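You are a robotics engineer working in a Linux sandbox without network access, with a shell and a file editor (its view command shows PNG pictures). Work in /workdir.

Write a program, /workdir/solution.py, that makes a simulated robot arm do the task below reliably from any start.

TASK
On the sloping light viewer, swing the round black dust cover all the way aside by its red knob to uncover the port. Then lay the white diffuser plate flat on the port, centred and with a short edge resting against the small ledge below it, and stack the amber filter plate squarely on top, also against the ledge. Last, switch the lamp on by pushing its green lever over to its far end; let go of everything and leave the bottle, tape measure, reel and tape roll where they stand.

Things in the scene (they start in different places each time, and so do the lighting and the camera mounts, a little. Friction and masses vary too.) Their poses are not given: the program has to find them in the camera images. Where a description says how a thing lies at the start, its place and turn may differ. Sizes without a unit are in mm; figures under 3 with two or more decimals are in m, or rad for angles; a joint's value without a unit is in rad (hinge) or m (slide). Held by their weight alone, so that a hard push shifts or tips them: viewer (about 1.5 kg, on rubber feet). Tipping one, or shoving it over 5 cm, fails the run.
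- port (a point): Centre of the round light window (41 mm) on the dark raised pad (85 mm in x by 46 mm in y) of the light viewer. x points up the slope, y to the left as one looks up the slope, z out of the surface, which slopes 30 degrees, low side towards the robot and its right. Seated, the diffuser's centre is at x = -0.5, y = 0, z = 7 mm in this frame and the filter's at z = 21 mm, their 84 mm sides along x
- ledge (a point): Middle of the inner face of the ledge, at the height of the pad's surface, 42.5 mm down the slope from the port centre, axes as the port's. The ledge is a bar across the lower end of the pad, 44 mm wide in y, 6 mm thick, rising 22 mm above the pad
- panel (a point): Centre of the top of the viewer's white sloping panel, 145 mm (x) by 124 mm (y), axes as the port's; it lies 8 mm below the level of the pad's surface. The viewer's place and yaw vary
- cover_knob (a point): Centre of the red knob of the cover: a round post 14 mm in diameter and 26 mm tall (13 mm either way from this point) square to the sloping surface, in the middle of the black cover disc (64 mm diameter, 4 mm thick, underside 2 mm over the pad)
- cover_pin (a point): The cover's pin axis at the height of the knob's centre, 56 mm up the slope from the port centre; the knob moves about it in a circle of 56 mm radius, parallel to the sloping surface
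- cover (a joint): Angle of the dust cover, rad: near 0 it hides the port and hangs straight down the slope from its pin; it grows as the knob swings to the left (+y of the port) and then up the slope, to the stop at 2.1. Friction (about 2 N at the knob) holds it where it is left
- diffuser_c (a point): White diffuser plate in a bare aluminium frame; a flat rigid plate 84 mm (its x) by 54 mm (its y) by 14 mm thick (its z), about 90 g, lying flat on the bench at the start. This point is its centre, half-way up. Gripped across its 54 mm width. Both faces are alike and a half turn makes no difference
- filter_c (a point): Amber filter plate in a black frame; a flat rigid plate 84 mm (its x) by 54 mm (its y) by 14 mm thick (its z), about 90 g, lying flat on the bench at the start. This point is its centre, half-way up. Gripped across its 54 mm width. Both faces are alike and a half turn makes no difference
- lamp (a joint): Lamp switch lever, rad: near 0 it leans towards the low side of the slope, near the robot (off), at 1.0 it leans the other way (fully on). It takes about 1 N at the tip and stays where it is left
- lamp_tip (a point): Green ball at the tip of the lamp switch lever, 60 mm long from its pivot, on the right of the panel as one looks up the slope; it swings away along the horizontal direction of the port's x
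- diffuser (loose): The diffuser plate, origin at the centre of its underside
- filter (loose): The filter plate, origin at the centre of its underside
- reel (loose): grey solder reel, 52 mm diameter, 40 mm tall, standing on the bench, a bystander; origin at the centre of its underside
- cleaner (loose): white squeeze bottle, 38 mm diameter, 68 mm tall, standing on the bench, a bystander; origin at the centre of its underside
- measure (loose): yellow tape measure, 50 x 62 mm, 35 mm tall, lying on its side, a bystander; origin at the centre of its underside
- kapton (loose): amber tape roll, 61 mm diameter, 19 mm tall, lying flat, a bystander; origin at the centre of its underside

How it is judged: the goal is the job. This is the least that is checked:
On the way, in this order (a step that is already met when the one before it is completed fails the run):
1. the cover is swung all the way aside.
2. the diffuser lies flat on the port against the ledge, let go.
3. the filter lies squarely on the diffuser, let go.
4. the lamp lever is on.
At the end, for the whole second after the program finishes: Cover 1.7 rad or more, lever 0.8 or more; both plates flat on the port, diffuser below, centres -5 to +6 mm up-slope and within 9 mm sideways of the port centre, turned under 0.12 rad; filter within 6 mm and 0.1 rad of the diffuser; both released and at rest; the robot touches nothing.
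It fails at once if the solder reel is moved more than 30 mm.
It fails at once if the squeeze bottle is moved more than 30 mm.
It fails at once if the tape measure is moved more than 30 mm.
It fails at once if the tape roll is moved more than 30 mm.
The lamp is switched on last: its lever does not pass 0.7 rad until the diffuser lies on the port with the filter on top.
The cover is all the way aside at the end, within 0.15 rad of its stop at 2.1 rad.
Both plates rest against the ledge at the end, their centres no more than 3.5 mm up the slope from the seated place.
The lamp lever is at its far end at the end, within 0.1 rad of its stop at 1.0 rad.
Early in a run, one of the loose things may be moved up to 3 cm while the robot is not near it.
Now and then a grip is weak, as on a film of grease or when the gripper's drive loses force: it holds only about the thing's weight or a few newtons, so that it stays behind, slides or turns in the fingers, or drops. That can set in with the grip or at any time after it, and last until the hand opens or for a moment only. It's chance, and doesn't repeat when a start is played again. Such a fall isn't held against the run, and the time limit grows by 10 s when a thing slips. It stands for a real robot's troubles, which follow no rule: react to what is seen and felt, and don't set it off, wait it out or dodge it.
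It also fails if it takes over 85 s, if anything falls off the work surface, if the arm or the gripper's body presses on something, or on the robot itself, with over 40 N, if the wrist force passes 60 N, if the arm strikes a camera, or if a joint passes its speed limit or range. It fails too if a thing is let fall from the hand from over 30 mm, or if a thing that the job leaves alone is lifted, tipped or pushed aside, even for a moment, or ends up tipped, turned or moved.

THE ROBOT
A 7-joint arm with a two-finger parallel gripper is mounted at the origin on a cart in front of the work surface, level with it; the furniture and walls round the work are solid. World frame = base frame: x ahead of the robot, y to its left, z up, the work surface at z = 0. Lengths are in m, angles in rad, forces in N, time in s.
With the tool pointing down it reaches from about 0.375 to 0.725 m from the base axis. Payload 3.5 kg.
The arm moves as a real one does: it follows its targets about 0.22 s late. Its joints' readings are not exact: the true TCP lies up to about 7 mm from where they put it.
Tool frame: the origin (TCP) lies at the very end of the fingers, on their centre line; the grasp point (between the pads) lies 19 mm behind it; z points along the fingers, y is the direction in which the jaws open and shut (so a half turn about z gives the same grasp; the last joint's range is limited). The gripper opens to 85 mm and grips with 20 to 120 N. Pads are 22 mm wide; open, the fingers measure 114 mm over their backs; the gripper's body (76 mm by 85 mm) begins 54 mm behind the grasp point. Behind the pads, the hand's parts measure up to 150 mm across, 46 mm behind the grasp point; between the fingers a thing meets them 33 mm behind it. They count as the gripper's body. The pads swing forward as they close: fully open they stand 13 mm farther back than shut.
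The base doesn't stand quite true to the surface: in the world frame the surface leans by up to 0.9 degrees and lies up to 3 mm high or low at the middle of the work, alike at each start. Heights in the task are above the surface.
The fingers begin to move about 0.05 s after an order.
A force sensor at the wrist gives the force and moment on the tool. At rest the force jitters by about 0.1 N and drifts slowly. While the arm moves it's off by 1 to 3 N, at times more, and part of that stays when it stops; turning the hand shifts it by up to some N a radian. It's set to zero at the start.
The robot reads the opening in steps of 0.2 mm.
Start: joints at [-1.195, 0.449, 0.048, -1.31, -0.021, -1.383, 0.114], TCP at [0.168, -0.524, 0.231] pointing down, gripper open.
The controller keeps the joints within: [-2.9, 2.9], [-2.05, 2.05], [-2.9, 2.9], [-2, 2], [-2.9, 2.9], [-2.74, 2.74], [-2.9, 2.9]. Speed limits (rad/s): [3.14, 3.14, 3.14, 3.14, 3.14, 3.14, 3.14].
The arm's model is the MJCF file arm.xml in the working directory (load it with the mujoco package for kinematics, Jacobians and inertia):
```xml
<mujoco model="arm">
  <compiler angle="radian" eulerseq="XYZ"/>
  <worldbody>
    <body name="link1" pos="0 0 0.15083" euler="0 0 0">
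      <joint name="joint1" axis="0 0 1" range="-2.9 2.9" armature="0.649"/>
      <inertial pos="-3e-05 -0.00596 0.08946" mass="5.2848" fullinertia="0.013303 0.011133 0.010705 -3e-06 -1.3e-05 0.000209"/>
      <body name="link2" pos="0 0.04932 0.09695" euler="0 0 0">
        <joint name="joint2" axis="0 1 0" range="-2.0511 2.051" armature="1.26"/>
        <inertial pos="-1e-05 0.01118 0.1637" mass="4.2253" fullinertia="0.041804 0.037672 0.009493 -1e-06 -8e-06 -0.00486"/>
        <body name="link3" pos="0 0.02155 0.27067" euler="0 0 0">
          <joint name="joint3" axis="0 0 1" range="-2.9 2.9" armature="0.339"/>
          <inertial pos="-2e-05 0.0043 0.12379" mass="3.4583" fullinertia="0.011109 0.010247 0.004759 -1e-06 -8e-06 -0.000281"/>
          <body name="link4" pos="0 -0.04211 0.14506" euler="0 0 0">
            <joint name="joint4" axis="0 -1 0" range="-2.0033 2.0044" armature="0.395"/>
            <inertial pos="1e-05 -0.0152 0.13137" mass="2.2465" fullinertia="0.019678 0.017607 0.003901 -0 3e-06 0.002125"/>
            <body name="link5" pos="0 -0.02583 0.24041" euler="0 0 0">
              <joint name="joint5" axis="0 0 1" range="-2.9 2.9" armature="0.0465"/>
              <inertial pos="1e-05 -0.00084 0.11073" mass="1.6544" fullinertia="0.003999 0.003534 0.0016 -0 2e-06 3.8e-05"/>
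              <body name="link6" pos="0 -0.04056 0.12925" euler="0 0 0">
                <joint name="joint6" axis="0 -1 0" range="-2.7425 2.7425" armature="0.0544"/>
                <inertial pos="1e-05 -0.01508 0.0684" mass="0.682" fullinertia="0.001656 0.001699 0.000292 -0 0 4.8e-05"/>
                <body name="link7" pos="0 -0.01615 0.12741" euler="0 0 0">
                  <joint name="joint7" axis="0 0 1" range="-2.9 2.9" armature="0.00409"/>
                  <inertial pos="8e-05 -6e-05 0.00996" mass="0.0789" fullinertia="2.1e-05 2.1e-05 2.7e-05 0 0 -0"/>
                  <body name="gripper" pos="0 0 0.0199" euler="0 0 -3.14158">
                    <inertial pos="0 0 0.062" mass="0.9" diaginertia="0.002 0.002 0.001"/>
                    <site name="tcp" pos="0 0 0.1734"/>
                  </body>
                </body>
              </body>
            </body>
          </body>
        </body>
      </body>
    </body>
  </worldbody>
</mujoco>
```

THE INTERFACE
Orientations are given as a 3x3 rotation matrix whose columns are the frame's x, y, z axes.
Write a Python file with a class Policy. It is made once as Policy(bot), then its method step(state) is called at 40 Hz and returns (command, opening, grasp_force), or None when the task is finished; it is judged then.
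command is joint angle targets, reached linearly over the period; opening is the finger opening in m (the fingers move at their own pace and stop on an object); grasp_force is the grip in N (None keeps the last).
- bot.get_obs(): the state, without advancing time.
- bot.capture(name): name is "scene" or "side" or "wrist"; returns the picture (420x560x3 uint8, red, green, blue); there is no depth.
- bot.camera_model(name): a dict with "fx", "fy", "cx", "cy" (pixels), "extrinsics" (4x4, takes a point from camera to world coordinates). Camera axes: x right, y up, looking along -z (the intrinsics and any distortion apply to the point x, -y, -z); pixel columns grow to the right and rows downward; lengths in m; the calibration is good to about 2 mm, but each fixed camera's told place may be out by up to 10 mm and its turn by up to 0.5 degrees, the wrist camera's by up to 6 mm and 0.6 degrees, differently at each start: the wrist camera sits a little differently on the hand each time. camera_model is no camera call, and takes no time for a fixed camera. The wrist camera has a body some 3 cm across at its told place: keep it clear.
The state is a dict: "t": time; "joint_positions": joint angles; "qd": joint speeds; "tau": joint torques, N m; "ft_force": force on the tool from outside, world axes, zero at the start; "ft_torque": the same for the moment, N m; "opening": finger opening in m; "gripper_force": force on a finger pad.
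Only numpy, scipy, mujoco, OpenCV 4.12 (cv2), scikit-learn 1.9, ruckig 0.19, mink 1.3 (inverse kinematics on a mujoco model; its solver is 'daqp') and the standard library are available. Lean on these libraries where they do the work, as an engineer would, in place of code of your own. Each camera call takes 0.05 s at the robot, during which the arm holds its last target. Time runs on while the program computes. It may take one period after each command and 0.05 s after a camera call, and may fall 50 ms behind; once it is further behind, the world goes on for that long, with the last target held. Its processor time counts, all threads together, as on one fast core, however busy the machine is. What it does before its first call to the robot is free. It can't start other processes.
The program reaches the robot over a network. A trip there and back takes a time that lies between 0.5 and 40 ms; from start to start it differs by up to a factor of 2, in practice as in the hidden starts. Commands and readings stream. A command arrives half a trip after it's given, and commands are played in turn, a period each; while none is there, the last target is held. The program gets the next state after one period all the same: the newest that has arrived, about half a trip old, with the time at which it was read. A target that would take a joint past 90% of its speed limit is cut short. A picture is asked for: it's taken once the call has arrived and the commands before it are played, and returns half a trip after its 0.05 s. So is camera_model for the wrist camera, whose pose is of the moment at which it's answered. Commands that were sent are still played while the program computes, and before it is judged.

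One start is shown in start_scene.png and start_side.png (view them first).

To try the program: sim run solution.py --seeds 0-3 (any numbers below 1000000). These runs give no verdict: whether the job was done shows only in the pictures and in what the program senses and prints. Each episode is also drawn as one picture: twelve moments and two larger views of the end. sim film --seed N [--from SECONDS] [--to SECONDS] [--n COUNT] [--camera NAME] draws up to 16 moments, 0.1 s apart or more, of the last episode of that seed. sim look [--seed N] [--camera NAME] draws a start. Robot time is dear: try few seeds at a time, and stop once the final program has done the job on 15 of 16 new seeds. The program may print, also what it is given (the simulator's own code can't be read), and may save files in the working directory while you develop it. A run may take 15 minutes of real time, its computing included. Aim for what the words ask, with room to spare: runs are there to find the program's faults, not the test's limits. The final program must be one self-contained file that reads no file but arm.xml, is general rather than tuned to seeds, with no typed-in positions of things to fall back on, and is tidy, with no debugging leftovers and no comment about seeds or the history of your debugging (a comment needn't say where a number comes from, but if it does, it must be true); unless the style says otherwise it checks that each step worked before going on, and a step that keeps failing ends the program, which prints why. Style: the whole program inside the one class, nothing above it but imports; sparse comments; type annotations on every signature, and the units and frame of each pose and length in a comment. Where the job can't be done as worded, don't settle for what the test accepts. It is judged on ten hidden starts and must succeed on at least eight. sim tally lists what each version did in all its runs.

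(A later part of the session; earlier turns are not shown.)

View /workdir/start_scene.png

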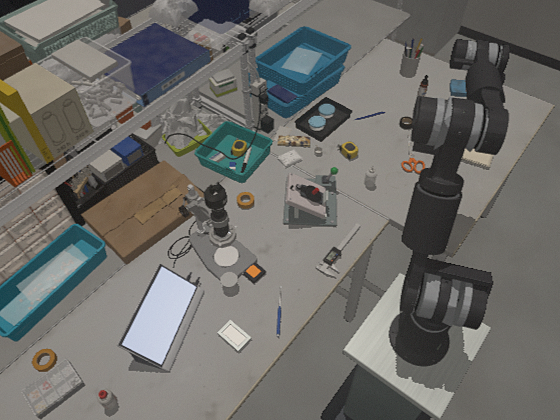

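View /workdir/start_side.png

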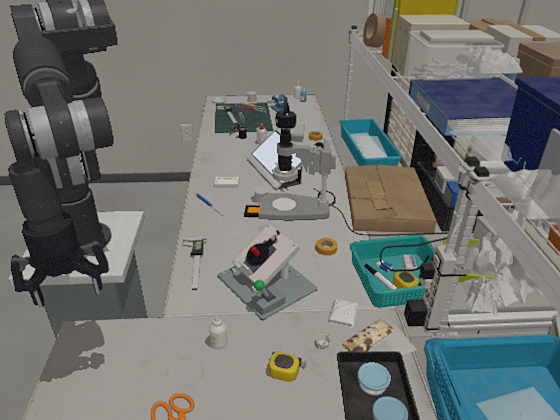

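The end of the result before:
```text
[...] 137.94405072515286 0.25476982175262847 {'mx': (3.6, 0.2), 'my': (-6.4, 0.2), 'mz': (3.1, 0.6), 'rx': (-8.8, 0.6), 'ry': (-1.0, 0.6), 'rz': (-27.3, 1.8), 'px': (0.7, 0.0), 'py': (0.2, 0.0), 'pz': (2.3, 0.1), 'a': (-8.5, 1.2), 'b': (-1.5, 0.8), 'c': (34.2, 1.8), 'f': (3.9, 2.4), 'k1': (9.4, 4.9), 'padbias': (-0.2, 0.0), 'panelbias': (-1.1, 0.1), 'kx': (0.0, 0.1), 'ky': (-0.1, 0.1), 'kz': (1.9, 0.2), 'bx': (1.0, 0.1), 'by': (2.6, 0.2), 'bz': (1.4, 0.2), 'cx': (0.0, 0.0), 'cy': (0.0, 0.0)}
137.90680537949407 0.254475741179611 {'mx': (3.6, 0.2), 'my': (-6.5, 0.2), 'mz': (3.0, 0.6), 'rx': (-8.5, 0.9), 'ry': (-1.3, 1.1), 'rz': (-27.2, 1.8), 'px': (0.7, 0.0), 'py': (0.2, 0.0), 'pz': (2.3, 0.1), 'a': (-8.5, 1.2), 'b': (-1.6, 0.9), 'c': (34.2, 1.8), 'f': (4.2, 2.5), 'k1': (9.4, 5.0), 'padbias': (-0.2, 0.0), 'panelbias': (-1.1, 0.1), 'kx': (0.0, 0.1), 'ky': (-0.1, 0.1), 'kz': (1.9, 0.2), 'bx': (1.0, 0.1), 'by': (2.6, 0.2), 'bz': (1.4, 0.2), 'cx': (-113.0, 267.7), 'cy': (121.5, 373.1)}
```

```bash
cd /workdir; python - <<'E'
s=open('/tmp/t2.py').read()
s=s.replace("bz cx cy'","bz cx cy gx gy gz ga gb gc'").replace("for s,e,tg,nr,k,bl in V:\n","for i,(s,e,tg,nr,k,bl) in enumerate(V):\n        if i==6:T=T@P._shift(*x[24:27])@P._turn(*x[27:30])\n").replace("+[c,c])","+[c,c]+[.003]*3+[.005]*3)").replace("zeros(24)","zeros(30)").replace("R+[x/sig]","R+[2*x/sig]").replace("loss='soft_l1'","loss='linear'")
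open('/tmp/t2.py','w').write(s)
E
python /tmp/t2.py
```

```text
147.74431080232887 0.26017468636348323 {'mx': (2.8, 0.1), 'my': (-4.3, 0.1), 'mz': (2.5, 0.8), 'rx': (-8.0, 0.4), 'ry': (0.5, 0.5), 'rz': (0.2, 1.3), 'px': (0.5, 0.0), 'py': (0.6, 0.2), 'pz': (4.6, 0.8), 'a': (-11.0, 1.1), 'b': (-4.4, 0.8), 'c': (9.0, 1.3), 'f': (0.0, 0.0), 'k1': (0.0, 0.0), 'padbias': (-0.3, 0.0), 'panelbias': (-1.2, 0.1), 'kx': (0.0, 0.1), 'ky': (0.0, 0.1), 'kz': (1.9, 0.1), 'bx': (0.9, 0.1), 'by': (2.9, 0.1), 'bz': (1.4, 0.2), 'cx': (0.0, 0.0), 'cy': (-0.0, 0.0), 'gx': (1.1, 0.4), 'gy': (-1.3, 0.2), 'gz': (-0.7, 0.1), 'ga': (-2.3, 0.9), 'gb': (-0.3, 0.9), 'gc': (-0.6, 0.6)}
145.09735230524151 0.26090896708393263 {'mx': (3.3, 0.2), 'my': (-4.3, 0.2), 'mz': (1.8, 0.8), 'rx': (-8.0, 0.4), 'ry': (0.4, 0.5), 'rz': (0.1, 1.3), 'px': (0.4, 0.0), 'py': (0.4, 0.2), 'pz': (3.5, 0.8), 'a': (-10.9, 1.1), 'b': (-3.6, 0.8), 'c': (9.0, 1.3), 'f': (8.5, 1.9), 'k1': (9.2, 3.8), 'padbias': (-0.3, 0.0), 'panelbias': (-1.3, 0.1), 'kx': (0.1, 0.1), 'ky': (-0.0, 0.1), 'kz': (2.0, 0.1), 'bx': (1.0, 0.1), 'by': (3.2, 0.1), 'bz': (1.3, 0.2), 'cx': (-0.0, 0.0), 'cy': (-0.0, 0.0), 'gx': (0.5, 0.4), 'gy': (-1.1, 0.2), 'gz': (-0.6, 0.1), 'ga': (-2.5, 0.9), 'gb': (-0.6, 1.0), 'gc': (-0.6, 0.6)}
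143.7762083941178 0.25796893762548717 {'mx': (3.2, 0.2), 'my': (-4.4, 0.2), 'mz': (1.7, 0.8), 'rx': (-7.3, 0.6), 'ry': (-1.4, 0.8), 'rz': (0.3, 1.3), 'px': (0.4, 0.0), 'py': (0.4, 0.2), 'pz': (3.4, 0.8), 'a': (-10.8, 1.1), 'b': (-3.8, 0.8), 'c': (8.9, 1.3), 'f': (10.3, 2.0), 'k1': (9.7, 3.8), 'padbias': (-0.4, 0.0), 'panelbias': (-1.4, 0.1), 'kx': (0.1, 0.1), 'ky': (-0.0, 0.1), 'kz': (1.9, 0.1), 'bx': (1.1, 0.1), 'by': (3.3, 0.2), 'bz': (1.3, 0.2), 'cx': (-359.4, 222.3), 'cy': (843.9, 302.2), 'gx': (0.4, 0.4), 'gy': (-1.1, 0.2), 'gz': (-0.5, 0.1), 'ga': (-2.4, 0.9), 'gb': (-1.2, 1.0), 'gc': (-0.5, 0.6)}
```

```bash
cd /workdir; cat > solution.py <<'E'
from collections import deque
from collections.abc import Callable, Generator, Sequence
from typing import Any, NamedTuple

import cv2
import mink
import mujoco
import numpy as np
import ruckig
from scipy.interpolate import BSpline
from scipy.optimize import least_squares


class Policy:
    """Uncovers the viewer's port, stacks both plates on it and switches the lamp on.

    Units are m, rad, N and s. A pose is a 4x4 matrix, in the world frame unless said otherwise.
    The port and tool frames are the task's; a plate's frame is at the centre of its top face.
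    The job is a generator that yields once per control period.
    """

    class Failure(Exception):
        """A step cannot be done; the program ends."""

    class Slip(Exception):
        """The plate has left the fingers."""

    class Shot(NamedTuple):
        rgb: np.ndarray
        free: np.ndarray  # 1 where the hand does not hide the scene
        lens: np.ndarray  # 3x3, camera frame to homogeneous pixels
        eye: np.ndarray  # camera pose, world, m
        tool: np.ndarray  # tool pose, world, m

    Steps = Generator[None, None, Any]

    PERIOD = 0.025  # s
    TRIES = 4
    SLOPE = np.pi / 6  # rad
    PLATE = np.array([0.084, 0.054, 0.014])  # size, plate frame, m
    PANE = np.array([0.0635, 0.0335])  # size, plate frame, m
    SEAT_X = -0.0005  # seated plate's centre, port frame, m
    KNOB_HEIGHT, BALL_HEIGHT = 0.096, 0.089  # centres above the bench, m
    KNOB_RADIUS, BALL_RADIUS = 0.007, 0.013  # m
    COVER_ARM, LEVER_ARM = 0.056, 0.060  # m
    COVER_STOP, LEVER_STOP = 2.1, 1.0  # rad
    LEVER_PIVOT = (-0.040, -0.100, -0.042)  # port frame turned level, m
    REACH = (0.33, 0.74)  # from the base axis, m
    CLEAR_HEIGHT = 0.19  # TCP height that clears the viewer, world, m
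    JAWS_WIDE, JAWS_PLATE = 0.085, 0.067  # openings, m
    BITE = 0.0105  # fingertips below a gripped plate's top face, m
    GRIP = 40.0  # N
    FLIP = np.diag([1.0, -1.0, -1.0, 1.0])  # points the tool down a frame's z axis
    HALF_TURN = np.diag([-1.0, -1.0, 1.0, 1.0])

    def __init__(self, bot: Any) -> None:
        model = mujoco.MjModel.from_xml_path("arm.xml")
        self.arm = mink.Configuration(model)
        self.aim = mink.FrameTask("tcp", "site", position_cost=1.0, orientation_cost=0.3)
        self.limits = [mink.ConfigurationLimit(model, min_distance_from_limits=0.04)]
        self.bot = bot
        self.cameras = {name: bot.camera_model(name) for name in ("scene", "side", "wrist")}
        self.state = bot.get_obs()
        self.q = np.array(self.state["joint_positions"])
        self.mount = np.linalg.inv(self._fk(self.q)) @ self.cameras["wrist"]["extrinsics"]  # tool frame, m
        self.port = np.eye(4)  # world, m; set once the viewer is seen
        self.forces = deque(maxlen=6)  # world axes, N
        self.opening = self.JAWS_WIDE
        self.holding = False
        self.job = self._job()

    def step(self, state: dict[str, Any]) -> tuple[np.ndarray, float, float] | None:
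        self.state = state
        self.forces.append(state["ft_force"])
        try:
            next(self.job)
        except StopIteration:
            return None
        except self.Failure as failure:
            self._say(f"giving up: {failure}")
            return None
        return self.q, self.opening, self.GRIP

    def _say(self, text: str) -> None:
        print(f"{self.state['t']:5.1f} s: {text}")

    # ---- the job ----

    def _job(self) -> Steps:
        yield from self._find_viewer()
        yield from self._open_cover()
        seat = self._shift(self.SEAT_X, 0, self.PLATE[2])  # plate pose, port frame, m
        diffuser = yield from self._install("diffuser", seat)
        seat = self._shift(self.SEAT_X, diffuser[1, 3], 2 * self.PLATE[2]) @ self._turn(z=self._yaw(diffuser) / 2)
        yield from self._install("filter", seat)
        yield from self._switch_on()

    def _find_viewer(self) -> Steps:
        calibrated = self._calibrate(self._shoot("wrist"))
        guess = self._guess_port(self._shoot("scene"))
        if guess is None:
            guess = self._guess_port(self._shoot("side"))
        if guess is None:
            raise self.Failure("the fixed cameras do not show the knob and the lever")
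        self.port = guess
        for attempt in range(self.TRIES):
            yield from self._travel(self._port_view(attempt))
            shot = yield from self._look()
            if not calibrated:
                calibrated = self._calibrate(shot)
                shot = self._shoot("wrist")
            guess = self._guess_port(shot)
            self.port, support = self._fit_port(shot, self.port if guess is None else guess, 0.07)
            if calibrated and support > 0.6:
                return
        raise self.Failure("the wrist camera cannot make out the " + ("viewer" if calibrated else "fingers"))

    def _port_view(self, attempt: int = 0) -> np.ndarray:
        """Tool pose (world, m) for looking at the port; each new attempt stands a little aside."""
        return self.port @ self._shift(0.010, 0.012 * attempt * (-1) ** attempt, 0.065) @ self.FLIP

    def _open_cover(self) -> Steps:
        for attempt in range(self.TRIES + 1):
            shot = yield from self._look()
            angle = self._cover_angle(shot)
            if angle is not None:
                port, support = self._fit_port(shot, self.port, angle)
                if support > 0.6:
                    self.port = port
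                    angle = self._cover_angle(shot) or angle
                    if angle > self.COVER_STOP - 0.07:
                        self._say(f"cover aside at {angle:.2f} rad")
                        return
                    if attempt < self.TRIES:
                        yield from self._swing(self._knob, angle, self.COVER_STOP, self.COVER_ARM, self.KNOB_RADIUS, 4.0)
            yield from self._travel(self._port_view(attempt))
        raise self.Failure("the cover is not seen at its stop")

    def _switch_on(self) -> Steps:
        view = self._shift(0, 0, 0.06) @ self._ball(self.LEVER_STOP / 2) @ self._shift(-0.01, 0, 0) @ self.FLIP
        self.opening = 0.060
        for attempt in range(self.TRIES + 1):
            yield from self._travel(self._shift(0, 0, 0.01 * attempt) @ view)
            angle = self._lever_angle((yield from self._look()))
            if angle is not None and angle > self.LEVER_STOP - 0.06:
                self._say(f"lamp on, lever at {angle:.2f} rad")
                return
            if angle is not None and attempt < self.TRIES:
                yield from self._swing(self._ball, angle, self.LEVER_STOP, self.LEVER_ARM, self.BALL_RADIUS, 3.0)
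                self.opening = 0.060
        raise self.Failure("the lever is not seen at its far end")

    def _swing(self, handle: Callable[[float], np.ndarray], start: float, stop: float, arm: float,
               radius: float, force: float) -> Steps:
        """Takes a round handle loosely between the pads and pushes it until its stop is felt.

        handle gives its world pose at an angle, y the way to push; arm and radius are in m.
        """
        play, depth = 0.007, 0.005  # either side of the handle and below its centre, m

        def hand(angle: float, lead: float = play, height: float = -depth) -> np.ndarray:
            return handle(angle) @ self._shift(0, lead, height) @ self.FLIP

        self.opening = 2 * (radius + play)
        yield from self._travel(hand(start, 0.0, 0.025))
        yield from self._settle()
        if not (yield from self._probe(hand(start, 0.0), 0.04, 8.0)):
            near = max(start, stop - 0.004 / arm)
            yield from self._move(hand(start), 0.03)
            yield from self._follow(lambda u: self._ik(hand(start + u * (near - start)), self.q), 1.0 / (near - start + 0.1))
            yield from self._settle()
            yield from self._probe(hand(stop + 0.004 / arm), 0.004, force)
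            yield from self._move(self._here() @ self._shift(0, play, 0), 0.05)
        yield from self._move(self._here() @ self._shift(0, 0, -0.035), 0.15)
        self.opening = self.JAWS_WIDE

    def _install(self, name: str, seat: np.ndarray) -> Steps:
        """Lays a plate on its seat (port frame, m) and returns its pose as seen there, port frame."""
        spots = []  # where the plate was last known, world, m
        plate = None
        for _ in range(self.TRIES + 1):
            if plate is None:
                plate = yield from self._find_plate(name, spots)
            if self._seated(plate, seat) is None:
                try:
                    plate = yield from self._transfer(name, plate, seat)
                except self.Slip:
                    self._say(f"the {name} slipped out of the fingers")
                    self.holding, plate = False, None
                    yield from self._settle()
                    self.opening = self.JAWS_WIDE
                    yield from self._move(self._here() @ self._shift(0, 0, -0.02), 0.1)
                spots = [self._here()[:3, 3]]
            seen = None if plate is None else self._seated(plate, seat)
            if seen is not None:
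                self._say(f"{name} seated at {np.round(1000 * seen[:3, 3], 1)} mm, turned {self._yaw(seen):.3f} rad")
                return seen
        raise self.Failure(f"the {name} could not be seated")

    def _seated(self, plate: np.ndarray, seat: np.ndarray) -> np.ndarray | None:
        """The plate's pose (world, m) in the port frame if it lies on the seat (port frame), else None."""
        seen = np.linalg.inv(self.port) @ plate
        if seen[0, 0] < 0:
            seen = seen @ self.HALF_TURN
        error = np.linalg.inv(seat) @ seen
        placed = np.all(np.abs(error[:3, 3]) < [0.0025, 0.0035, 0.005])
        return seen if placed and abs(self._yaw(error)) < 0.05 and error[2, 2] > np.cos(0.08) else None

    def _transfer(self, name: str, plate: np.ndarray, seat: np.ndarray) -> Steps:
        """One try at moving a plate (world pose, m) to its seat; returns its world pose after, if seen."""
        grasp = self._grasp(plate, 0.0)
        self.opening = self.JAWS_PLATE
        yield from self._move(grasp @ self._shift(0, 0, -0.020), 0.12)
        yield from self._settle()
        if (yield from self._probe(grasp, 0.025, 8.0)) or not (yield from self._close()):
            self._say(f"no grip on the {name}")
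            yield from self._release()
            return None
        taken = np.linalg.inv(grasp) @ plate  # plate pose, tool frame, m
        if taken[0, 0] < 0:
            taken = taken @ self.HALF_TURN
        yield from self._move(grasp @ self._shift(0, 0, -0.020), 0.08)
        held = yield from self._check_hold(name, taken, 0.004, 0.08)
        if held is not None:
            yield from self._carry(seat, held)
            held = yield from self._check_hold(name, held, 0.015, 0.25)
            if held is not None:
                yield from self._lay(seat, held)
                yield from self._release()
                return (yield from self._inspect(name, self.port @ seat))
            yield from self._travel(grasp @ self._shift(0, 0, -0.045), self.CLEAR_HEIGHT + 0.02)
        self._say(f"the {name} is not held firmly; putting it back")
        yield from self._settle()
        yield from self._probe(grasp, 0.015, 10.0)
        yield from self._release()
        return None

    def _grasp(self, plate: np.ndarray, height: float) -> np.ndarray:
        """Tool pose (world, m) this high (m) over the grasp of a plate (world pose).

        Of the two half turns it prefers the one with the camera towards the base, clear of what
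        stands behind the plate.
        """
        tool = plate @ self._shift(0, 0, height - self.BITE - self._setback(self.PLATE[1])) @ self.FLIP
        on_slope = plate[:3, 2] @ self.port[:3, 2] > np.cos(self.SLOPE / 2)
        camera_side = self.port[:3, 0] if on_slope else -plate[:3, 3]
        for pose in sorted((tool, tool @ self.HALF_TURN), key=lambda pose: -pose[:3, 0] @ camera_side):
            if self._solve(pose) is not None:
                return pose
        raise self.Failure("a plate lies out of reach")

    def _close(self) -> Steps:
        """Closes the fingers; True if they stop on a plate's width."""
        self.opening = 0.0
        widths = deque(maxlen=6)
        for _ in range(60):
            yield
            widths.append(self.state["opening"])
            if len(widths) == widths.maxlen and np.ptp(widths) < 0.0005 and widths[-1] < self.JAWS_PLATE - 0.004:
                break
        self.holding = abs(widths[-1] - self.PLATE[1]) < 0.004
        return self.holding

    def _release(self) -> Steps:
        self.holding = False
        self.opening = self.JAWS_PLATE
        for _ in range(40):
            yield
            if self.state["opening"] > self.JAWS_PLATE - 0.004:
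                break
        yield from self._move(self._here() @ self._shift(0, 0, -0.030), 0.12)
        self.opening = self.JAWS_WIDE

    def _check_hold(self, name: str, expected: np.ndarray, slide: float, tilt: float) -> Steps:
        """The held plate's pose (tool frame, m); None if it has moved over slide (m) or tilt (rad)."""
        shot = yield from self._look()
        best, held = 0.5, None
        for pitch in (0.0, -0.12, 0.12, -0.24, 0.24):
            guess = shot.tool @ expected @ self._turn(y=pitch)
            pose, support = self._fit_plate(shot, name, guess, [0.005, 0.0005, 0.002, 0.001, 0.02, 0.003], 10)
            if support > best:
                best, held = support, np.linalg.inv(shot.tool) @ pose
            if best > 0.8:
                break
        if held is None:
            return None
        change = np.linalg.inv(expected) @ held
        return held if np.linalg.norm(change[:3, 3]) < slide and change[2, 2] > np.cos(tilt) else None

    def _over_seat(self, seat: np.ndarray, held: np.ndarray, up_slope: float, height: float) -> np.ndarray:
        """Tool pose (world, m) that holds the plate (tool frame) off its seat (port frame) by these lengths (m)."""
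        return self.port @ seat @ self._shift(up_slope, 0, height) @ np.linalg.inv(held)

    def _carry(self, seat: np.ndarray, held: np.ndarray) -> Steps:
        """Brings the held plate (tool frame, m) over its seat (port frame, m), above the ledge and the knob."""
        goal = self._over_seat(seat, held, 0.004, 0.052 - seat[2, 3])
        x, y, _ = self._apply(np.linalg.inv(self._level()), self._here()[:3, 3])
        if np.hypot(x, y) < 0.17 or y < 0.1:
            yield from self._travel(goal)
            return
        lifted = self._here()
        lifted[2, 3] = 0.060
        yield from self._move(lifted, 0.2)
        beside = [self._apply(self._level(), np.array([-0.03, side, 0.04])) for side in (0.15, 0.08)]
        yield from self._move(goal, 0.35, beside, self._solve(goal))

    def _lay(self, seat: np.ndarray, held: np.ndarray) -> Steps:
        """Lowers the held plate (tool frame, m) onto its seat (port frame, m) and slides it to the ledge."""
        yield from self._move(self._over_seat(seat, held, 0.004, 0.004), 0.08)
        yield from self._settle()
        if (yield from self._probe(self._over_seat(seat, held, 0.004, -0.004), 0.006, 2.5)):
            yield from self._move(self._shift(*(0.0007 * self.port[:3, 2])) @ self._here(), 0.02)
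            yield from self._settle()
        yield from self._probe(self._shift(*(-0.009 * self.port[:3, 0])) @ self._here(), 0.005, 3.0)

    def _find_plate(self, name: str, spots: list[np.ndarray]) -> Steps:
        """World pose (m) of a plate: sought about the spots (world, m), then all over the bench, then at the port."""
        bench = self._shift(0, 0, self.PLATE[2])
        for spot in (*spots, None, self.port[:3, 3]):
            if spot is None:
                yield from self._settle()
                found = self._search(self._shoot("scene"), name, self._shift(0.45, 0, 0) @ bench, 0.48, 0.003)
                guesses = [pose for _, pose in found if np.linalg.norm(pose[:2, 3] - self.port[:2, 3]) > 0.1][:3]
            else:
                guesses = yield from self._survey(name, spot)
            for guess in guesses:
                plate = yield from self._inspect(name, guess)
                if plate is not None:
                    return plate
        raise self.Failure(f"the {name} is nowhere to be seen")

    def _survey(self, name: str, spot: np.ndarray) -> Steps:
        """Likely world poses (m) of a plate about a spot (world, m), seen from high above."""
        view = self._shift(*spot[:2], self.CLEAR_HEIGHT) @ self._turn(z=self._yaw(self._here())) @ self.FLIP
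        yield from self._travel(view @ self._shift(-0.02, 0, 0))
        shot = yield from self._look()
        planes = [self._shift(*spot[:2], self.PLATE[2])]
        if np.linalg.norm(spot[:2] - self.port[:2, 3]) < 0.2:
            planes += [self.port @ self._shift(-0.03, 0.02, z) for z in (0.010, 0.028)]
        fits = [self._fit_plate(shot, name, pose, [0.005, 0.005, 0.005, 0.05, 0.05, 0.05], 0)
                for plane in planes for _, pose in self._search(shot, name, plane, 0.15, 0.002)[:2]]
        return [pose for pose, support in sorted(fits, key=lambda fit: -fit[1]) if support > 0.5][:2]

    def _inspect(self, name: str, guess: np.ndarray) -> Steps:
        """World pose (m) of the plate near a guessed one, from close above it; None if it is not there."""
        for _ in range(3):
            yield from self._travel(self._grasp(guess, 0.060))
            shot = yield from self._look()
            fits = [self._fit_plate(shot, name, pose, [0.005, 0.005, 0.003, 0.003, 0.003, 0.05], 0)
                    for _, pose in self._search(shot, name, guess, 0.05, 0.0015)[:2]]
            plate, support = max(fits, key=lambda fit: fit[1], default=(guess, 0.0))
            if support < 0.5:
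                return None
            change = np.linalg.inv(guess) @ plate
            if np.hypot(*change[:2, 3]) < 0.025 and abs(change[0, 0]) > np.cos(0.25):
                if np.allclose(self._grasp(plate, 0.0)[:3, 0], shot.tool[:3, 0], atol=0.5):
                    return plate
            guess = plate
        return None

    # ---- motion ----

    def _fk(self, q: np.ndarray) -> np.ndarray:
        """World pose (m) of the tool."""
        self.arm.update(q)
        return self.arm.get_transform_frame_to_world("tcp", "site").as_matrix()

    def _here(self) -> np.ndarray:
        """World pose (m) of the tool as commanded."""
        return self._fk(self.q)

    def _ik(self, pose: np.ndarray, q: np.ndarray, rounds: int = 3) -> np.ndarray:
        """Joint angles near q for a tool pose (world, m)."""
        self.arm.update(q)
        self.aim.set_target(mink.SE3.from_matrix(pose))
        for _ in range(rounds):
            change = mink.solve_ik(self.arm, [self.aim], 1.0, "daqp", damping=1e-5, limits=self.limits)
            size = np.abs(change).max()
            self.arm.integrate_inplace(change, min(1.0, 0.2 / max(size, 1e-9)))
            if size < 1e-5:
                break
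        return self.arm.q

    def _solve(self, pose: np.ndarray) -> np.ndarray | None:
        """Joint angles for a tool pose (world, m), None if out of reach.

        The posture depends on the pose alone, so the joints' errors repeat from visit to visit.
        """
        bearing = np.arctan2(pose[1, 3], pose[0, 3])
        roll = (bearing - self._yaw(pose) + 3.6) % (2 * np.pi) - 3.6
        for seed in (roll, roll - np.copysign(2 * np.pi, roll)):
            q = self._ik(pose, np.array([bearing, 0.45, 0.0, -1.5, 0.0, -1.1, np.clip(seed, -2.8, 2.8)]), 30)
            if np.allclose(self._fk(q), pose, atol=3e-4):
                return q
        return None

    def _tick(self) -> Steps:
        yield
        if self.holding and self.state["opening"] < self.PLATE[1] - 0.008:
            raise self.Slip

    def _settle(self, stop: Callable[[], bool] = lambda: False) -> Steps:
        """Waits for the arm to catch up with its target; True if stopped first."""
        for _ in range(40):
            yield from self._tick()
            if stop():
                return True
            lag = np.abs(self._fk(self.state["joint_positions"]) - self._here())
            if lag[:3, 3].max() < 0.0005 and lag.max() < 0.003 and np.abs(self.state["qd"]).max() < 0.02:
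                break
        return False

    def _follow(self, path: Callable[[float], np.ndarray], rate: float, ramp: float = 0.35,
                stop: Callable[[], bool] = lambda: False) -> Steps:
        """Runs through the joint angles path(0..1) at up to rate (1/s); True if stopped first."""
        limits = ruckig.InputParameter(1)
        limits.target_position = [1.0]
        limits.max_velocity, limits.max_acceleration, limits.max_jerk = [rate], [rate / ramp], [4 * rate / ramp**2]
        timing = ruckig.Trajectory(1)
        ruckig.Ruckig(1).calculate(limits, timing)
        for time in np.arange(self.PERIOD, timing.duration + self.PERIOD, self.PERIOD):
            self.q = path(timing.at_time(min(time, timing.duration))[0][0])
            yield from self._tick()
            if stop():
                return True
        return False

    def _move(self, goal: np.ndarray, speed: float, via: Sequence[np.ndarray] = (), end: np.ndarray | None = None,
              stop: Callable[[], bool] = lambda: False) -> Steps:
        """Moves the tool to a pose (world, m) at up to speed (m/s), rounding the via points (world, m).

        end is the posture to arrive in, by default the nearest. True if stopped first.
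        """
        start = self.q
        end = self._ik(goal, start, 30) if end is None else end
        if not np.allclose(self._fk(end), goal, atol=2e-3):
            raise self.Failure(f"the tool cannot reach {np.round(goal[:3, 3], 3)}")
        corners = np.array([self._here()[:3, 3], *via, goal[:3, 3]])
        order = min(2, len(corners) - 1)
        knots = np.r_[[0] * order, np.linspace(0, 1, len(corners) - order + 1), [1] * order]
        points = BSpline(knots, corners, order)(np.linspace(0, 1, 200))
        lengths = np.r_[0, np.cumsum(np.linalg.norm(np.diff(points, axis=0), axis=1) + 1e-9)]

        def path(u: float) -> np.ndarray:
            q = start + u * (end - start)
            pose = self._fk(q)
            pose[:3, 3] = [np.interp(u * lengths[-1], lengths, column) for column in points.T]
            return self._ik(pose, q, 4)

        duration = max(lengths[-1] / speed, *(np.abs(end - start) / [1.2, 1.2, 1.2, 1.2, 1.5, 1.5, 2.0]), 0.05)
        return (yield from self._follow(path, 1 / duration, np.clip(1.3 * speed, 0.08, 0.45), stop))

    def _travel(self, goal: np.ndarray, height: float = CLEAR_HEIGHT) -> Steps:
        """Moves the tool to a pose (world, m), by way of this height (world, m) unless it is near."""
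        end = self._solve(goal)
        if end is None:
            raise self.Failure(f"the tool cannot reach {np.round(goal[:3, 3], 3)}")
        start = self._here()
        offset = self._apply(np.linalg.inv(goal), start[:3, 3])
        if np.hypot(*offset[:2]) < 0.05:
            yield from self._move(goal, 0.2, end=end)
            return
        via = [np.array([*pose[:2, 3], max(pose[2, 3], height)]) for pose in (start, goal)]
        yield from self._move(goal, 0.4, via, end)

    def _probe(self, goal: np.ndarray, speed: float, force: float) -> Steps:
        """Moves straight towards a tool pose (world, m) and halts, True, if held back by this force (N)."""
        way = goal[:3, 3] - self._here()[:3, 3]
        way /= np.linalg.norm(way)
        rest = np.mean(self.forces, axis=0)

        def blocked() -> bool:
            extra = (self.forces[-1] + self.forces[-2]) / 2 - rest
            return -extra @ way > force or np.linalg.norm(extra) > force + 8.0

        if (yield from self._move(goal, speed, stop=blocked)) or (yield from self._settle(blocked)):
            self.q = np.array(self.state["joint_positions"])
            yield from self._tick()
            return True
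        return False

    # ---- geometry ----

    @staticmethod
    def _shift(x: float, y: float, z: float) -> np.ndarray:
        """Translation by x, y, z (m) in the frame it is appended to."""
        pose = np.eye(4)
        pose[:3, 3] = x, y, z
        return pose

    @staticmethod
    def _turn(x: float = 0.0, y: float = 0.0, z: float = 0.0) -> np.ndarray:
        """Rotation by the vector x, y, z (rad) in the frame it is appended to."""
        pose = np.eye(4)
        pose[:3, :3] = cv2.Rodrigues(np.array([x, y, z], float))[0]
        return pose

    @staticmethod
    def _apply(pose: np.ndarray, points: np.ndarray) -> np.ndarray:
        """Points (m) taken from the pose's own frame to its parent frame."""
        return points @ pose[:3, :3].T + pose[:3, 3]

    @staticmethod
    def _yaw(pose: np.ndarray) -> float:
        return float(np.arctan2(pose[1, 0], pose[0, 0]))

    @staticmethod
    def _setback(opening: float) -> float:
        """How far (m) the fingertips stand behind the TCP at this opening (m)."""
        return 0.0569 - float(np.sqrt(0.05715**2 - (opening / 2 - 0.0057) ** 2))

    def _level(self) -> np.ndarray:
        """World pose (m) of the port frame turned level."""
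        return self.port @ self._turn(y=self.SLOPE)

    def _knob(self, angle: float) -> np.ndarray:
        """World pose (m) of the knob's centre at this cover angle; x points at the pin, y along its way."""
        pin = self.port @ self._shift(self.COVER_ARM, 0, 0.019)
        return pin @ self._turn(z=-angle) @ self._shift(-self.COVER_ARM, 0, 0)

    def _ball(self, angle: float) -> np.ndarray:
        """World pose (m) of the lever's ball at this angle; z points up, y along its way."""
        lean = angle - self.LEVER_STOP / 2
        pivot = self._level() @ self._shift(*self.LEVER_PIVOT) @ self._turn(z=-np.pi / 2)
        return pivot @ self._shift(0, self.LEVER_ARM * np.sin(lean), self.LEVER_ARM * np.cos(lean))

    # ---- vision ----

    def _look(self) -> Steps:
        yield from self._settle()
        return self._shoot("wrist")

    def _shoot(self, name: str) -> Shot:
        rgb = self.bot.capture(name)
        state = self.bot.get_obs()
        tool = self._fk(state["joint_positions"])
        model = self.cameras[name]
        lens = np.array([[model["fx"], 0, -model["cx"]], [0, -model["fy"], -model["cy"]], [0, 0, -1]])
        eye = tool @ self.mount if name == "wrist" else model["extrinsics"]
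        shot = self.Shot(rgb, np.ones(rgb.shape[:2], np.uint8), lens, eye, tool)
        if name == "wrist":
            half, back = state["opening"] / 2, self._setback(state["opening"])
            tips = np.array([[0.011, -half, -back], [0.011, half, -back]])  # tool frame, m
            (left, top), (right, _) = self._project(shot, self._apply(tool, tips)).astype(int)
            shot.free[top - 4:] = 0
            shot.free[:top + 88, left + 7:right - 6] = 1
        return shot

    @staticmethod
    def _project(shot: Shot, points: np.ndarray) -> np.ndarray:
        """Pixels of world points (m)."""
        pixels = (points - shot.eye[:3, 3]) @ shot.eye[:3, :3] @ shot.lens.T
        return pixels[..., :2] / pixels[..., 2:]

    @staticmethod
    def _homography(shot: Shot, plane: np.ndarray) -> np.ndarray:
        """Takes x, y (m) on the z = 0 plane of a world pose to pixels."""
        return shot.lens @ (np.linalg.inv(shot.eye) @ plane)[:3, [0, 1, 3]]

    @staticmethod
    def _sample(image: np.ndarray, pixels: np.ndarray) -> np.ndarray:
        grid = pixels.astype(np.float32).reshape(len(pixels), -1, 2)
        return cv2.remap(image, grid, None, cv2.INTER_LINEAR).reshape(pixels.shape[:-1])

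    def _blobs(self, shot: Shot, colour: str, plane: np.ndarray) -> list[np.ndarray]:
        """Where red or green patches of a handle's size lie on a plane (world pose): x, y in its frame, m."""
        r, g, b = cv2.split(shot.rgb.astype(np.float32))
        mask = r > 2.3 * np.maximum(g, b) + 10 if colour == "red" else g > 1.4 * np.maximum(r, b) + 6
        _, _, stats, centres = cv2.connectedComponentsWithStats(mask.astype(np.uint8))
        to_plane = np.linalg.inv(self._homography(shot, plane))
        found = []
        for pixels, centre in zip(stats[1:, cv2.CC_STAT_AREA], centres[1:]):
            x, y, w = to_plane @ np.append(centre, 1.0)
            if 7e-5 < pixels / (w * shot.lens[0, 0]) ** 2 < 1.2e-3:  # apparent area, m^2
                found.append(np.array([x, y]) / w)
        return found

    def _cover_angle(self, shot: Shot) -> float | None:
        for x, y in self._blobs(shot, "red", self.port @ self._shift(self.COVER_ARM, 0, 0.021)):
            if abs(np.hypot(x, y) - self.COVER_ARM) < 0.008:
                return float(np.arctan2(y, -x))
        return None

    def _lever_angle(self, shot: Shot) -> float | None:
        for x, y in self._blobs(shot, "green", self._ball(0.0)):
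            if abs(x) < 0.008 and -0.01 < y < 0.07:
                return float(np.arcsin(y / self.LEVER_ARM - np.sin(self.LEVER_STOP / 2)) + self.LEVER_STOP / 2)
        return None

    @staticmethod
    def _edge(start: Sequence[float], end: Sequence[float], sign: int) -> np.ndarray:
        """Rows of point (m, part's frame), tangent and sign along a straight edge.

        Seen from the camera the part lies to the left; it is darker (-1), lighter (1) or either (0).
        """
        span = np.subtract(end, start)
        count = max(int(np.linalg.norm(span) / 0.002), 5)
        points = start + np.outer((np.arange(count) + 0.5) / count, span)
        return np.c_[points, np.tile(np.append(span / np.linalg.norm(span), sign), (count, 1))]

    def _outline(self, size: Sequence[float], top: float, bottom: float, eye: np.ndarray, sign: int) -> np.ndarray:
        """Edges of the silhouette of a box about the z axis, seen from eye (all m, box's frame)."""
        corners = np.array([[1, -1], [1, 1], [-1, 1], [-1, -1]]) * np.asarray(size[:2]) / 2
        edges = []
        for a, b in zip(corners, np.roll(corners, -1, axis=0)):
            middle = (a + b) / 2
            z = bottom if (eye[:2] - middle) @ middle > 0 else top
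            edges.append(self._edge([*(a + 0.05 * (b - a)), z], [*(b + 0.05 * (a - b)), z], sign))
        return np.vstack(edges)

    def _fit(self, shot: Shot, guess: np.ndarray, edges: np.ndarray, doubt: Sequence[float],
             reach: int) -> tuple[np.ndarray, float]:
        """Fits a part's edges to the picture, starting within reach pixels of the guessed world pose (m).

        doubt weighs shifts (m) and turns (rad) in the part's frame. Returns the world pose and the
        support: the share of the edges that were found there.
        """
        grey = cv2.GaussianBlur(shot.rgb.astype(np.float32).mean(axis=2), (0, 0), 0.6)
        points, tangents, signs = edges[:, :3], edges[:, 3:6], edges[:, 6:]

        def moved(x: np.ndarray) -> np.ndarray:
            step = x * doubt
            return guess @ self._shift(*step[:3]) @ self._turn(*step[3:])

        def contrast(inside: np.ndarray, outside: np.ndarray) -> np.ndarray:
            ratio = (inside - outside) / (np.minimum(inside, outside) + 10)
            return np.where(signs == 0, np.abs(ratio), signs * ratio)

        def misses(x: np.ndarray, rows: np.ndarray, targets: np.ndarray, normals: np.ndarray) -> np.ndarray:
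            gaps = self._project(shot, self._apply(moved(x), points[rows])) - targets[rows]
            return np.concatenate([(gaps * normals[rows]).sum(axis=1), x])

        x = np.zeros(6)
        for stage, span in enumerate((5.0, 3.0, 2.0, 1.5)):  # pixels
            pixels = self._project(shot, self._apply(moved(x), points))
            along = self._project(shot, self._apply(moved(x), points + 1e-4 * tangents)) - pixels
            along /= np.linalg.norm(along, axis=1, keepdims=True)
            out = along[:, ::-1] * [-1, 1]
            if stage == 0 and reach:
                shifts = np.mgrid[-reach:reach + 1, -reach:reach + 1].reshape(2, -1).T
                spots = pixels[:, None] + shifts
                votes = contrast(*(self._sample(grey, spots + k * out[:, None]) for k in (-1.5, 1.5)))
                pixels += shifts[(votes / (np.abs(votes) + 0.2) * self._sample(shot.free, spots)).sum(axis=0).argmax()]
            steps = np.arange(-span - 1, span + 1.1, 0.25)
            spots = pixels[:, None] + steps[:, None] * out[:, None]
            profile = np.mean([self._sample(grey, spots + k * along[:, None]) for k in (-1.5, 0, 1.5)], axis=0)
            strength = contrast(profile[:, :-8], profile[:, 8:])
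            steps = steps[4:-4]
            best = (strength * np.exp(-0.5 * (steps / span) ** 2)).argmax(axis=1)
            nearby = np.abs(steps - steps[best, None]) <= 1.0
            best = (np.abs(profile[:, 2:-6] - profile[:, 6:-2]) * nearby).argmax(axis=1)
            targets = pixels + steps[best, None] * out
            visible = self._sample(shot.free, pixels) > 0
            rows = visible & (strength[np.arange(len(best)), best] > np.where(signs[:, 0], 0.1, 0.025))
            rows &= np.abs(steps[best]) < span
            if rows.sum() < 12:
                return guess, 0.0
            fit = least_squares(misses, x, loss="cauchy", f_scale=span / 3, max_nfev=10, args=(rows, targets, out))
            x = fit.x
        return moved(x), float((np.abs(fit.fun[:-6]) < 1.0).sum() / max(visible.sum(), 0.7 * len(edges)))

    def _calibrate(self, shot: Shot) -> bool:
        """Corrects the wrist camera's mount by the outline of the wide open fingers; True if they were found."""
        x, y, z = 0.0102, 0.0426, -0.013  # corner of a pad's tip, tool frame, m
        chain = np.array([[x, y + 0.0065, z], [x, y, z], [-x, y, z], [-0.011, y, z - 0.022]])
        edges = np.vstack([self._edge(a, b, -1) for corners in (chain, chain[::-1] * [1, -1, 1])
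                           for a, b in zip(corners, corners[1:])])
        # The mount turns about the camera, so the fit is made in the camera's frame.
        to_camera = np.linalg.inv(self.mount)
        edges[:, :3] = self._apply(to_camera, edges[:, :3])
        edges[:, 3:6] = edges[:, 3:6] @ to_camera[:3, :3].T
        shot = shot._replace(free=np.ones_like(shot.free))
        doubt = [0.005, 0.005, 0.005, 1e-4, 1e-4, 0.004]
        seen, support = max((self._fit(shot, shot.eye @ self._shift(0, 0, depth), edges, doubt, 22)
                             for depth in (0.0, -0.004, 0.004)), key=lambda fit: fit[1])
        if support > 0.75:
            self.mount = self.mount @ np.linalg.inv(seen) @ shot.eye
        return support > 0.75

    def _guess_port(self, shot: Shot) -> np.ndarray | None:
        """Rough world pose (m) of the port from the knob and the lever's ball, both as at the start."""
        spacing, bearing = 0.121, -2.085  # knob to ball, port frame turned level, m and rad
        pairs = [(abs(np.linalg.norm(ball - knob) - spacing), knob, ball)
                 for knob in self._blobs(shot, "red", self._shift(0, 0, self.KNOB_HEIGHT))
                 for ball in self._blobs(shot, "green", self._shift(0, 0, self.BALL_HEIGHT))
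                 if self.REACH[0] < np.linalg.norm(knob) < self.REACH[1]]
        miss, knob, ball = min(pairs, key=lambda pair: pair[0], default=(np.inf, None, None))
        if miss > 0.02:
            return None
        yaw = np.arctan2(*(ball - knob)[::-1]) - bearing
        slope = self._shift(*knob, self.KNOB_HEIGHT) @ self._turn(z=yaw) @ self._turn(y=-self.SLOPE)
        return slope @ self._shift(0, -0.004, -0.019)

    def _fit_port(self, shot: Shot, guess: np.ndarray, cover: float) -> tuple[np.ndarray, float]:
        """World pose (m) of the port, and its support, from what the cover (rad) leaves of the pad and panel."""
        eye = self._apply(np.linalg.inv(guess), shot.eye[:3, 3])
        pad = self._outline((0.0846, 0.0455), 0.0, -0.008, eye, -1)
        pad[pad[:, 0] < -0.042, 2] = 0.0 if eye[0] > -0.0425 else 0.022  # the ledge's foot or top
        centre = np.array([0.0125, 0.0, 0.0])  # of the panel, port frame, m
        panel = self._outline((0.1426, 0.1216), -0.009, -0.009, eye - centre, 0)[::2]  # less its rounded edges
        panel[:, :3] += centre
        edges = np.vstack([pad, panel[panel[:, 0] > -0.05]])
        # Where each line of sight crosses the cover's plane, in the cover's frame.
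        crossing = edges[:, :3] + (eye - edges[:, :3]) * (0.004 - edges[:, 2:3]) / (eye[2] - edges[:, 2:3])
        x, y, _ = self._apply(np.linalg.inv(self._knob(cover)) @ self.port, crossing).T
        hidden = (np.hypot(x, y) < 0.037) | (np.hypot(x - x.clip(0, self.COVER_ARM), y) < 0.014)
        return self._fit(shot, guess, edges[~hidden], [0.005, 0.005, 0.004, 0.001, 0.001, 0.03], 12)

    def _fit_plate(self, shot: Shot, name: str, guess: np.ndarray, doubt: Sequence[float],
                   reach: int) -> tuple[np.ndarray, float]:
        """World pose (m) of a plate near the guessed one, and its support; doubt and reach as in _fit."""
        eye = self._apply(np.linalg.inv(guess), shot.eye[:3, 3])
        if name == "filter":
            rim = self._outline(self.PLATE - 0.0004, 0.0, -self.PLATE[2], eye, -1)
        else:
            rim = self._outline(self.PLATE - 0.0008, 0.0, 0.0, eye, 0)
        pane = self._outline(self.PANE, 0.0, -0.001, eye, int(name == "filter"))
        return self._fit(shot, guess, np.vstack([rim, pane]), doubt, reach)

    def _search(self, shot: Shot, name: str, plane: np.ndarray, radius: float,
                cell: float) -> list[tuple[float, np.ndarray]]:
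        """Scores and world poses (m), best first, of a plate whose top face lies in the plane (world pose).

        It is sought within radius (m) of the plane's origin, on a grid of this cell size (m).
        """
        r, g, b = cv2.split(shot.rgb.astype(np.float32) + 10)
        layers = cv2.merge([np.log(r + g + b), np.clip((r - b) / (r + b) / 0.4, 0, 1), shot.free.astype(np.float32)])
        half = int((radius + 0.05) / cell)
        grid = np.array([[cell, 0, -half * cell], [0, cell, -half * cell], [0, 0, 1]])
        offsets = np.arange(-int(0.05 / cell), int(0.05 / cell) + 1) * cell
        inside = np.hypot(*np.mgrid[-half:half + 1, -half:half + 1]) * cell < radius
        run = int(0.005 / cell) * 2 + 1

        def kernel(size: float, filled: bool) -> np.ndarray:
            beyond = (np.abs(offsets) - size / 2) / cell
            weights = np.clip(-beyond if filled else 1.5 - np.abs(beyond), 0, 1)
            return (weights / weights.sum()).astype(np.float32)

        found = []
        for yaw in np.linspace(-np.pi / 2, np.pi / 2, 30, endpoint=False):
            frame = plane @ self._turn(z=yaw)
            light, amber, free = cv2.split(cv2.warpPerspective(
                layers, self._homography(shot, frame) @ grid, inside.shape, flags=cv2.INTER_LINEAR | cv2.WARP_INVERSE_MAP))
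            slopes = cv2.Sobel(light, -1, 1, 0, scale=0.25), cv2.Sobel(light, -1, 0, 1, scale=0.25)
            score = np.zeros_like(light)
            for axis, box in enumerate(((1, run), (run, 1))):
                straight = np.maximum(np.abs(cv2.blur(slopes[axis], box)) - np.abs(cv2.blur(slopes[1 - axis], box)), 0)
                straight *= free / (straight + 0.04)
                for size in (self.PLATE, self.PANE):
                    sides = cv2.sepFilter2D(straight, -1, kernel(size[0], axis == 1), kernel(size[1], axis == 0))
                    score += np.sqrt(np.maximum(sides, 0)) / 4
            amber = cv2.sepFilter2D(amber, -1, kernel(self.PANE[0], True), kernel(self.PANE[1], True))
            score *= inside * np.clip(2 * amber if name == "filter" else 2 - 2.5 * amber, 0, 1)
            for _ in range(4):
                _, peak, _, (i, j) = cv2.minMaxLoc(score)
                found.append((peak, frame @ self._shift((i - half) * cell, (j - half) * cell, 0)))
                cv2.circle(score, (i, j), int(radius / 8 / cell), 0, -1)
        distinct = []
        for peak, pose in sorted(found, key=lambda item: -item[0]):
            apart = all(np.linalg.norm(pose[:3, 3] - other[:3, 3]) > radius / 8 for _, other in distinct)
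            if apart and peak > 0.3 and self.REACH[0] < np.hypot(*pose[:2, 3]) < self.REACH[1]:
                distinct.append((peak, pose))
        return distinct
E
python - <<'E'
s=open('/workdir/dev/off.py').read()
s=s.replace("s.cameras={}\n","s.cameras={};m=s.arm.model;s.aim=mink.FrameTask('tcp','site',1.,.3);s.limits=[mink.ConfigurationLimit(m,min_distance_from_limits=.04)];s.port=np.eye(4)\n")
open('/workdir/dev/off.py','w').write(s)
E
for i in $(seq 50 79); do sim look --seed $i --camera scene | tail -1 | cut -d' ' -f2 | xargs -I{} mv {} data/s_$i.png; done; for i in $(seq 4 15); do cp pics/look_$i.png data/s_0$i.png; done; cp start_scene.png data/s_00.png
cat > /tmp/t.py <<'E'
import sys;sys.path[:0]=['/workdir/dev']
from off import *
P=Off();sh=pickle.load(open(glob.glob('data/sv_*')[0],'rb'))[0]
M0=np.linalg.inv(P._fk(sh[2]['st']['joint_positions']))@sh[2]['cam']['extrinsics'];ims=[];D=[]
for f in sorted(glob.glob('data/w_*')):
    P.mount=M0;s=P._calibrate(P.load(dict(sh[2],im=cv2.imread(f)[...,::-1].copy())));D.append(np.r_[(P.mount-M0)[:3,3]*1e3,s])
D=np.array(D);print(D.T.round(1),D.mean(0),D.std(0))
for f in sorted(glob.glob('data/s_*')):
    im=cv2.imread(f);s=P.load(dict(sh[0],im=im[...,::-1].copy()));g=P._guess_port(s);o=[f,None if g is None else xyz(g)[[0,1,3]]]
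    for n,c in(('diffuser',(255,0,0)),('filter',(0,0,255))):
        t=time.time();r=P._search(s,n,P._shift(.45,0,.014),.48,.003);t=time.time()-t;o+=[[round(a,2) for a,b in r[:3]],xyz(r[0][1])[[0,1,3]].round(2)]
        for k,(a,b) in enumerate(r[:2]):cv2.putText(im,str(k),tuple(P._project(s,b[:3,3]).astype(int)+[-4,4]),0,.45,c,2)
    print(*o,round(t,2));ims.append(im[120:400,150:420])
sheet(ims,8)
for r,az in((.45,.1),(.52,.2),(.55,.6),(.4,.6)):
  for rel in (2.6,2.9,3.1,3.3,3.5,3.7):
    t=time.time();q=P._solve(P._shift(r*np.cos(az),r*np.sin(az),0)@P._turn(z=az+rel)@P.FLIP);print(r,rel,None if q is None else q.round(2),round(time.time()-t,3))
for x,y in((.47,-.1),(.47,-.18),(.6,-.1)):
  for yaw in (.3,.5,1.):
    for h in(0,.065):
      q=P._solve(P._shift(x,y,.08)@P._turn(z=yaw)@P._turn(y=-np.pi/6)@P._shift(0,0,h)@P.FLIP);print(x,y,yaw,None if q is None else q.round(2))
E
python /tmp/t.py
```

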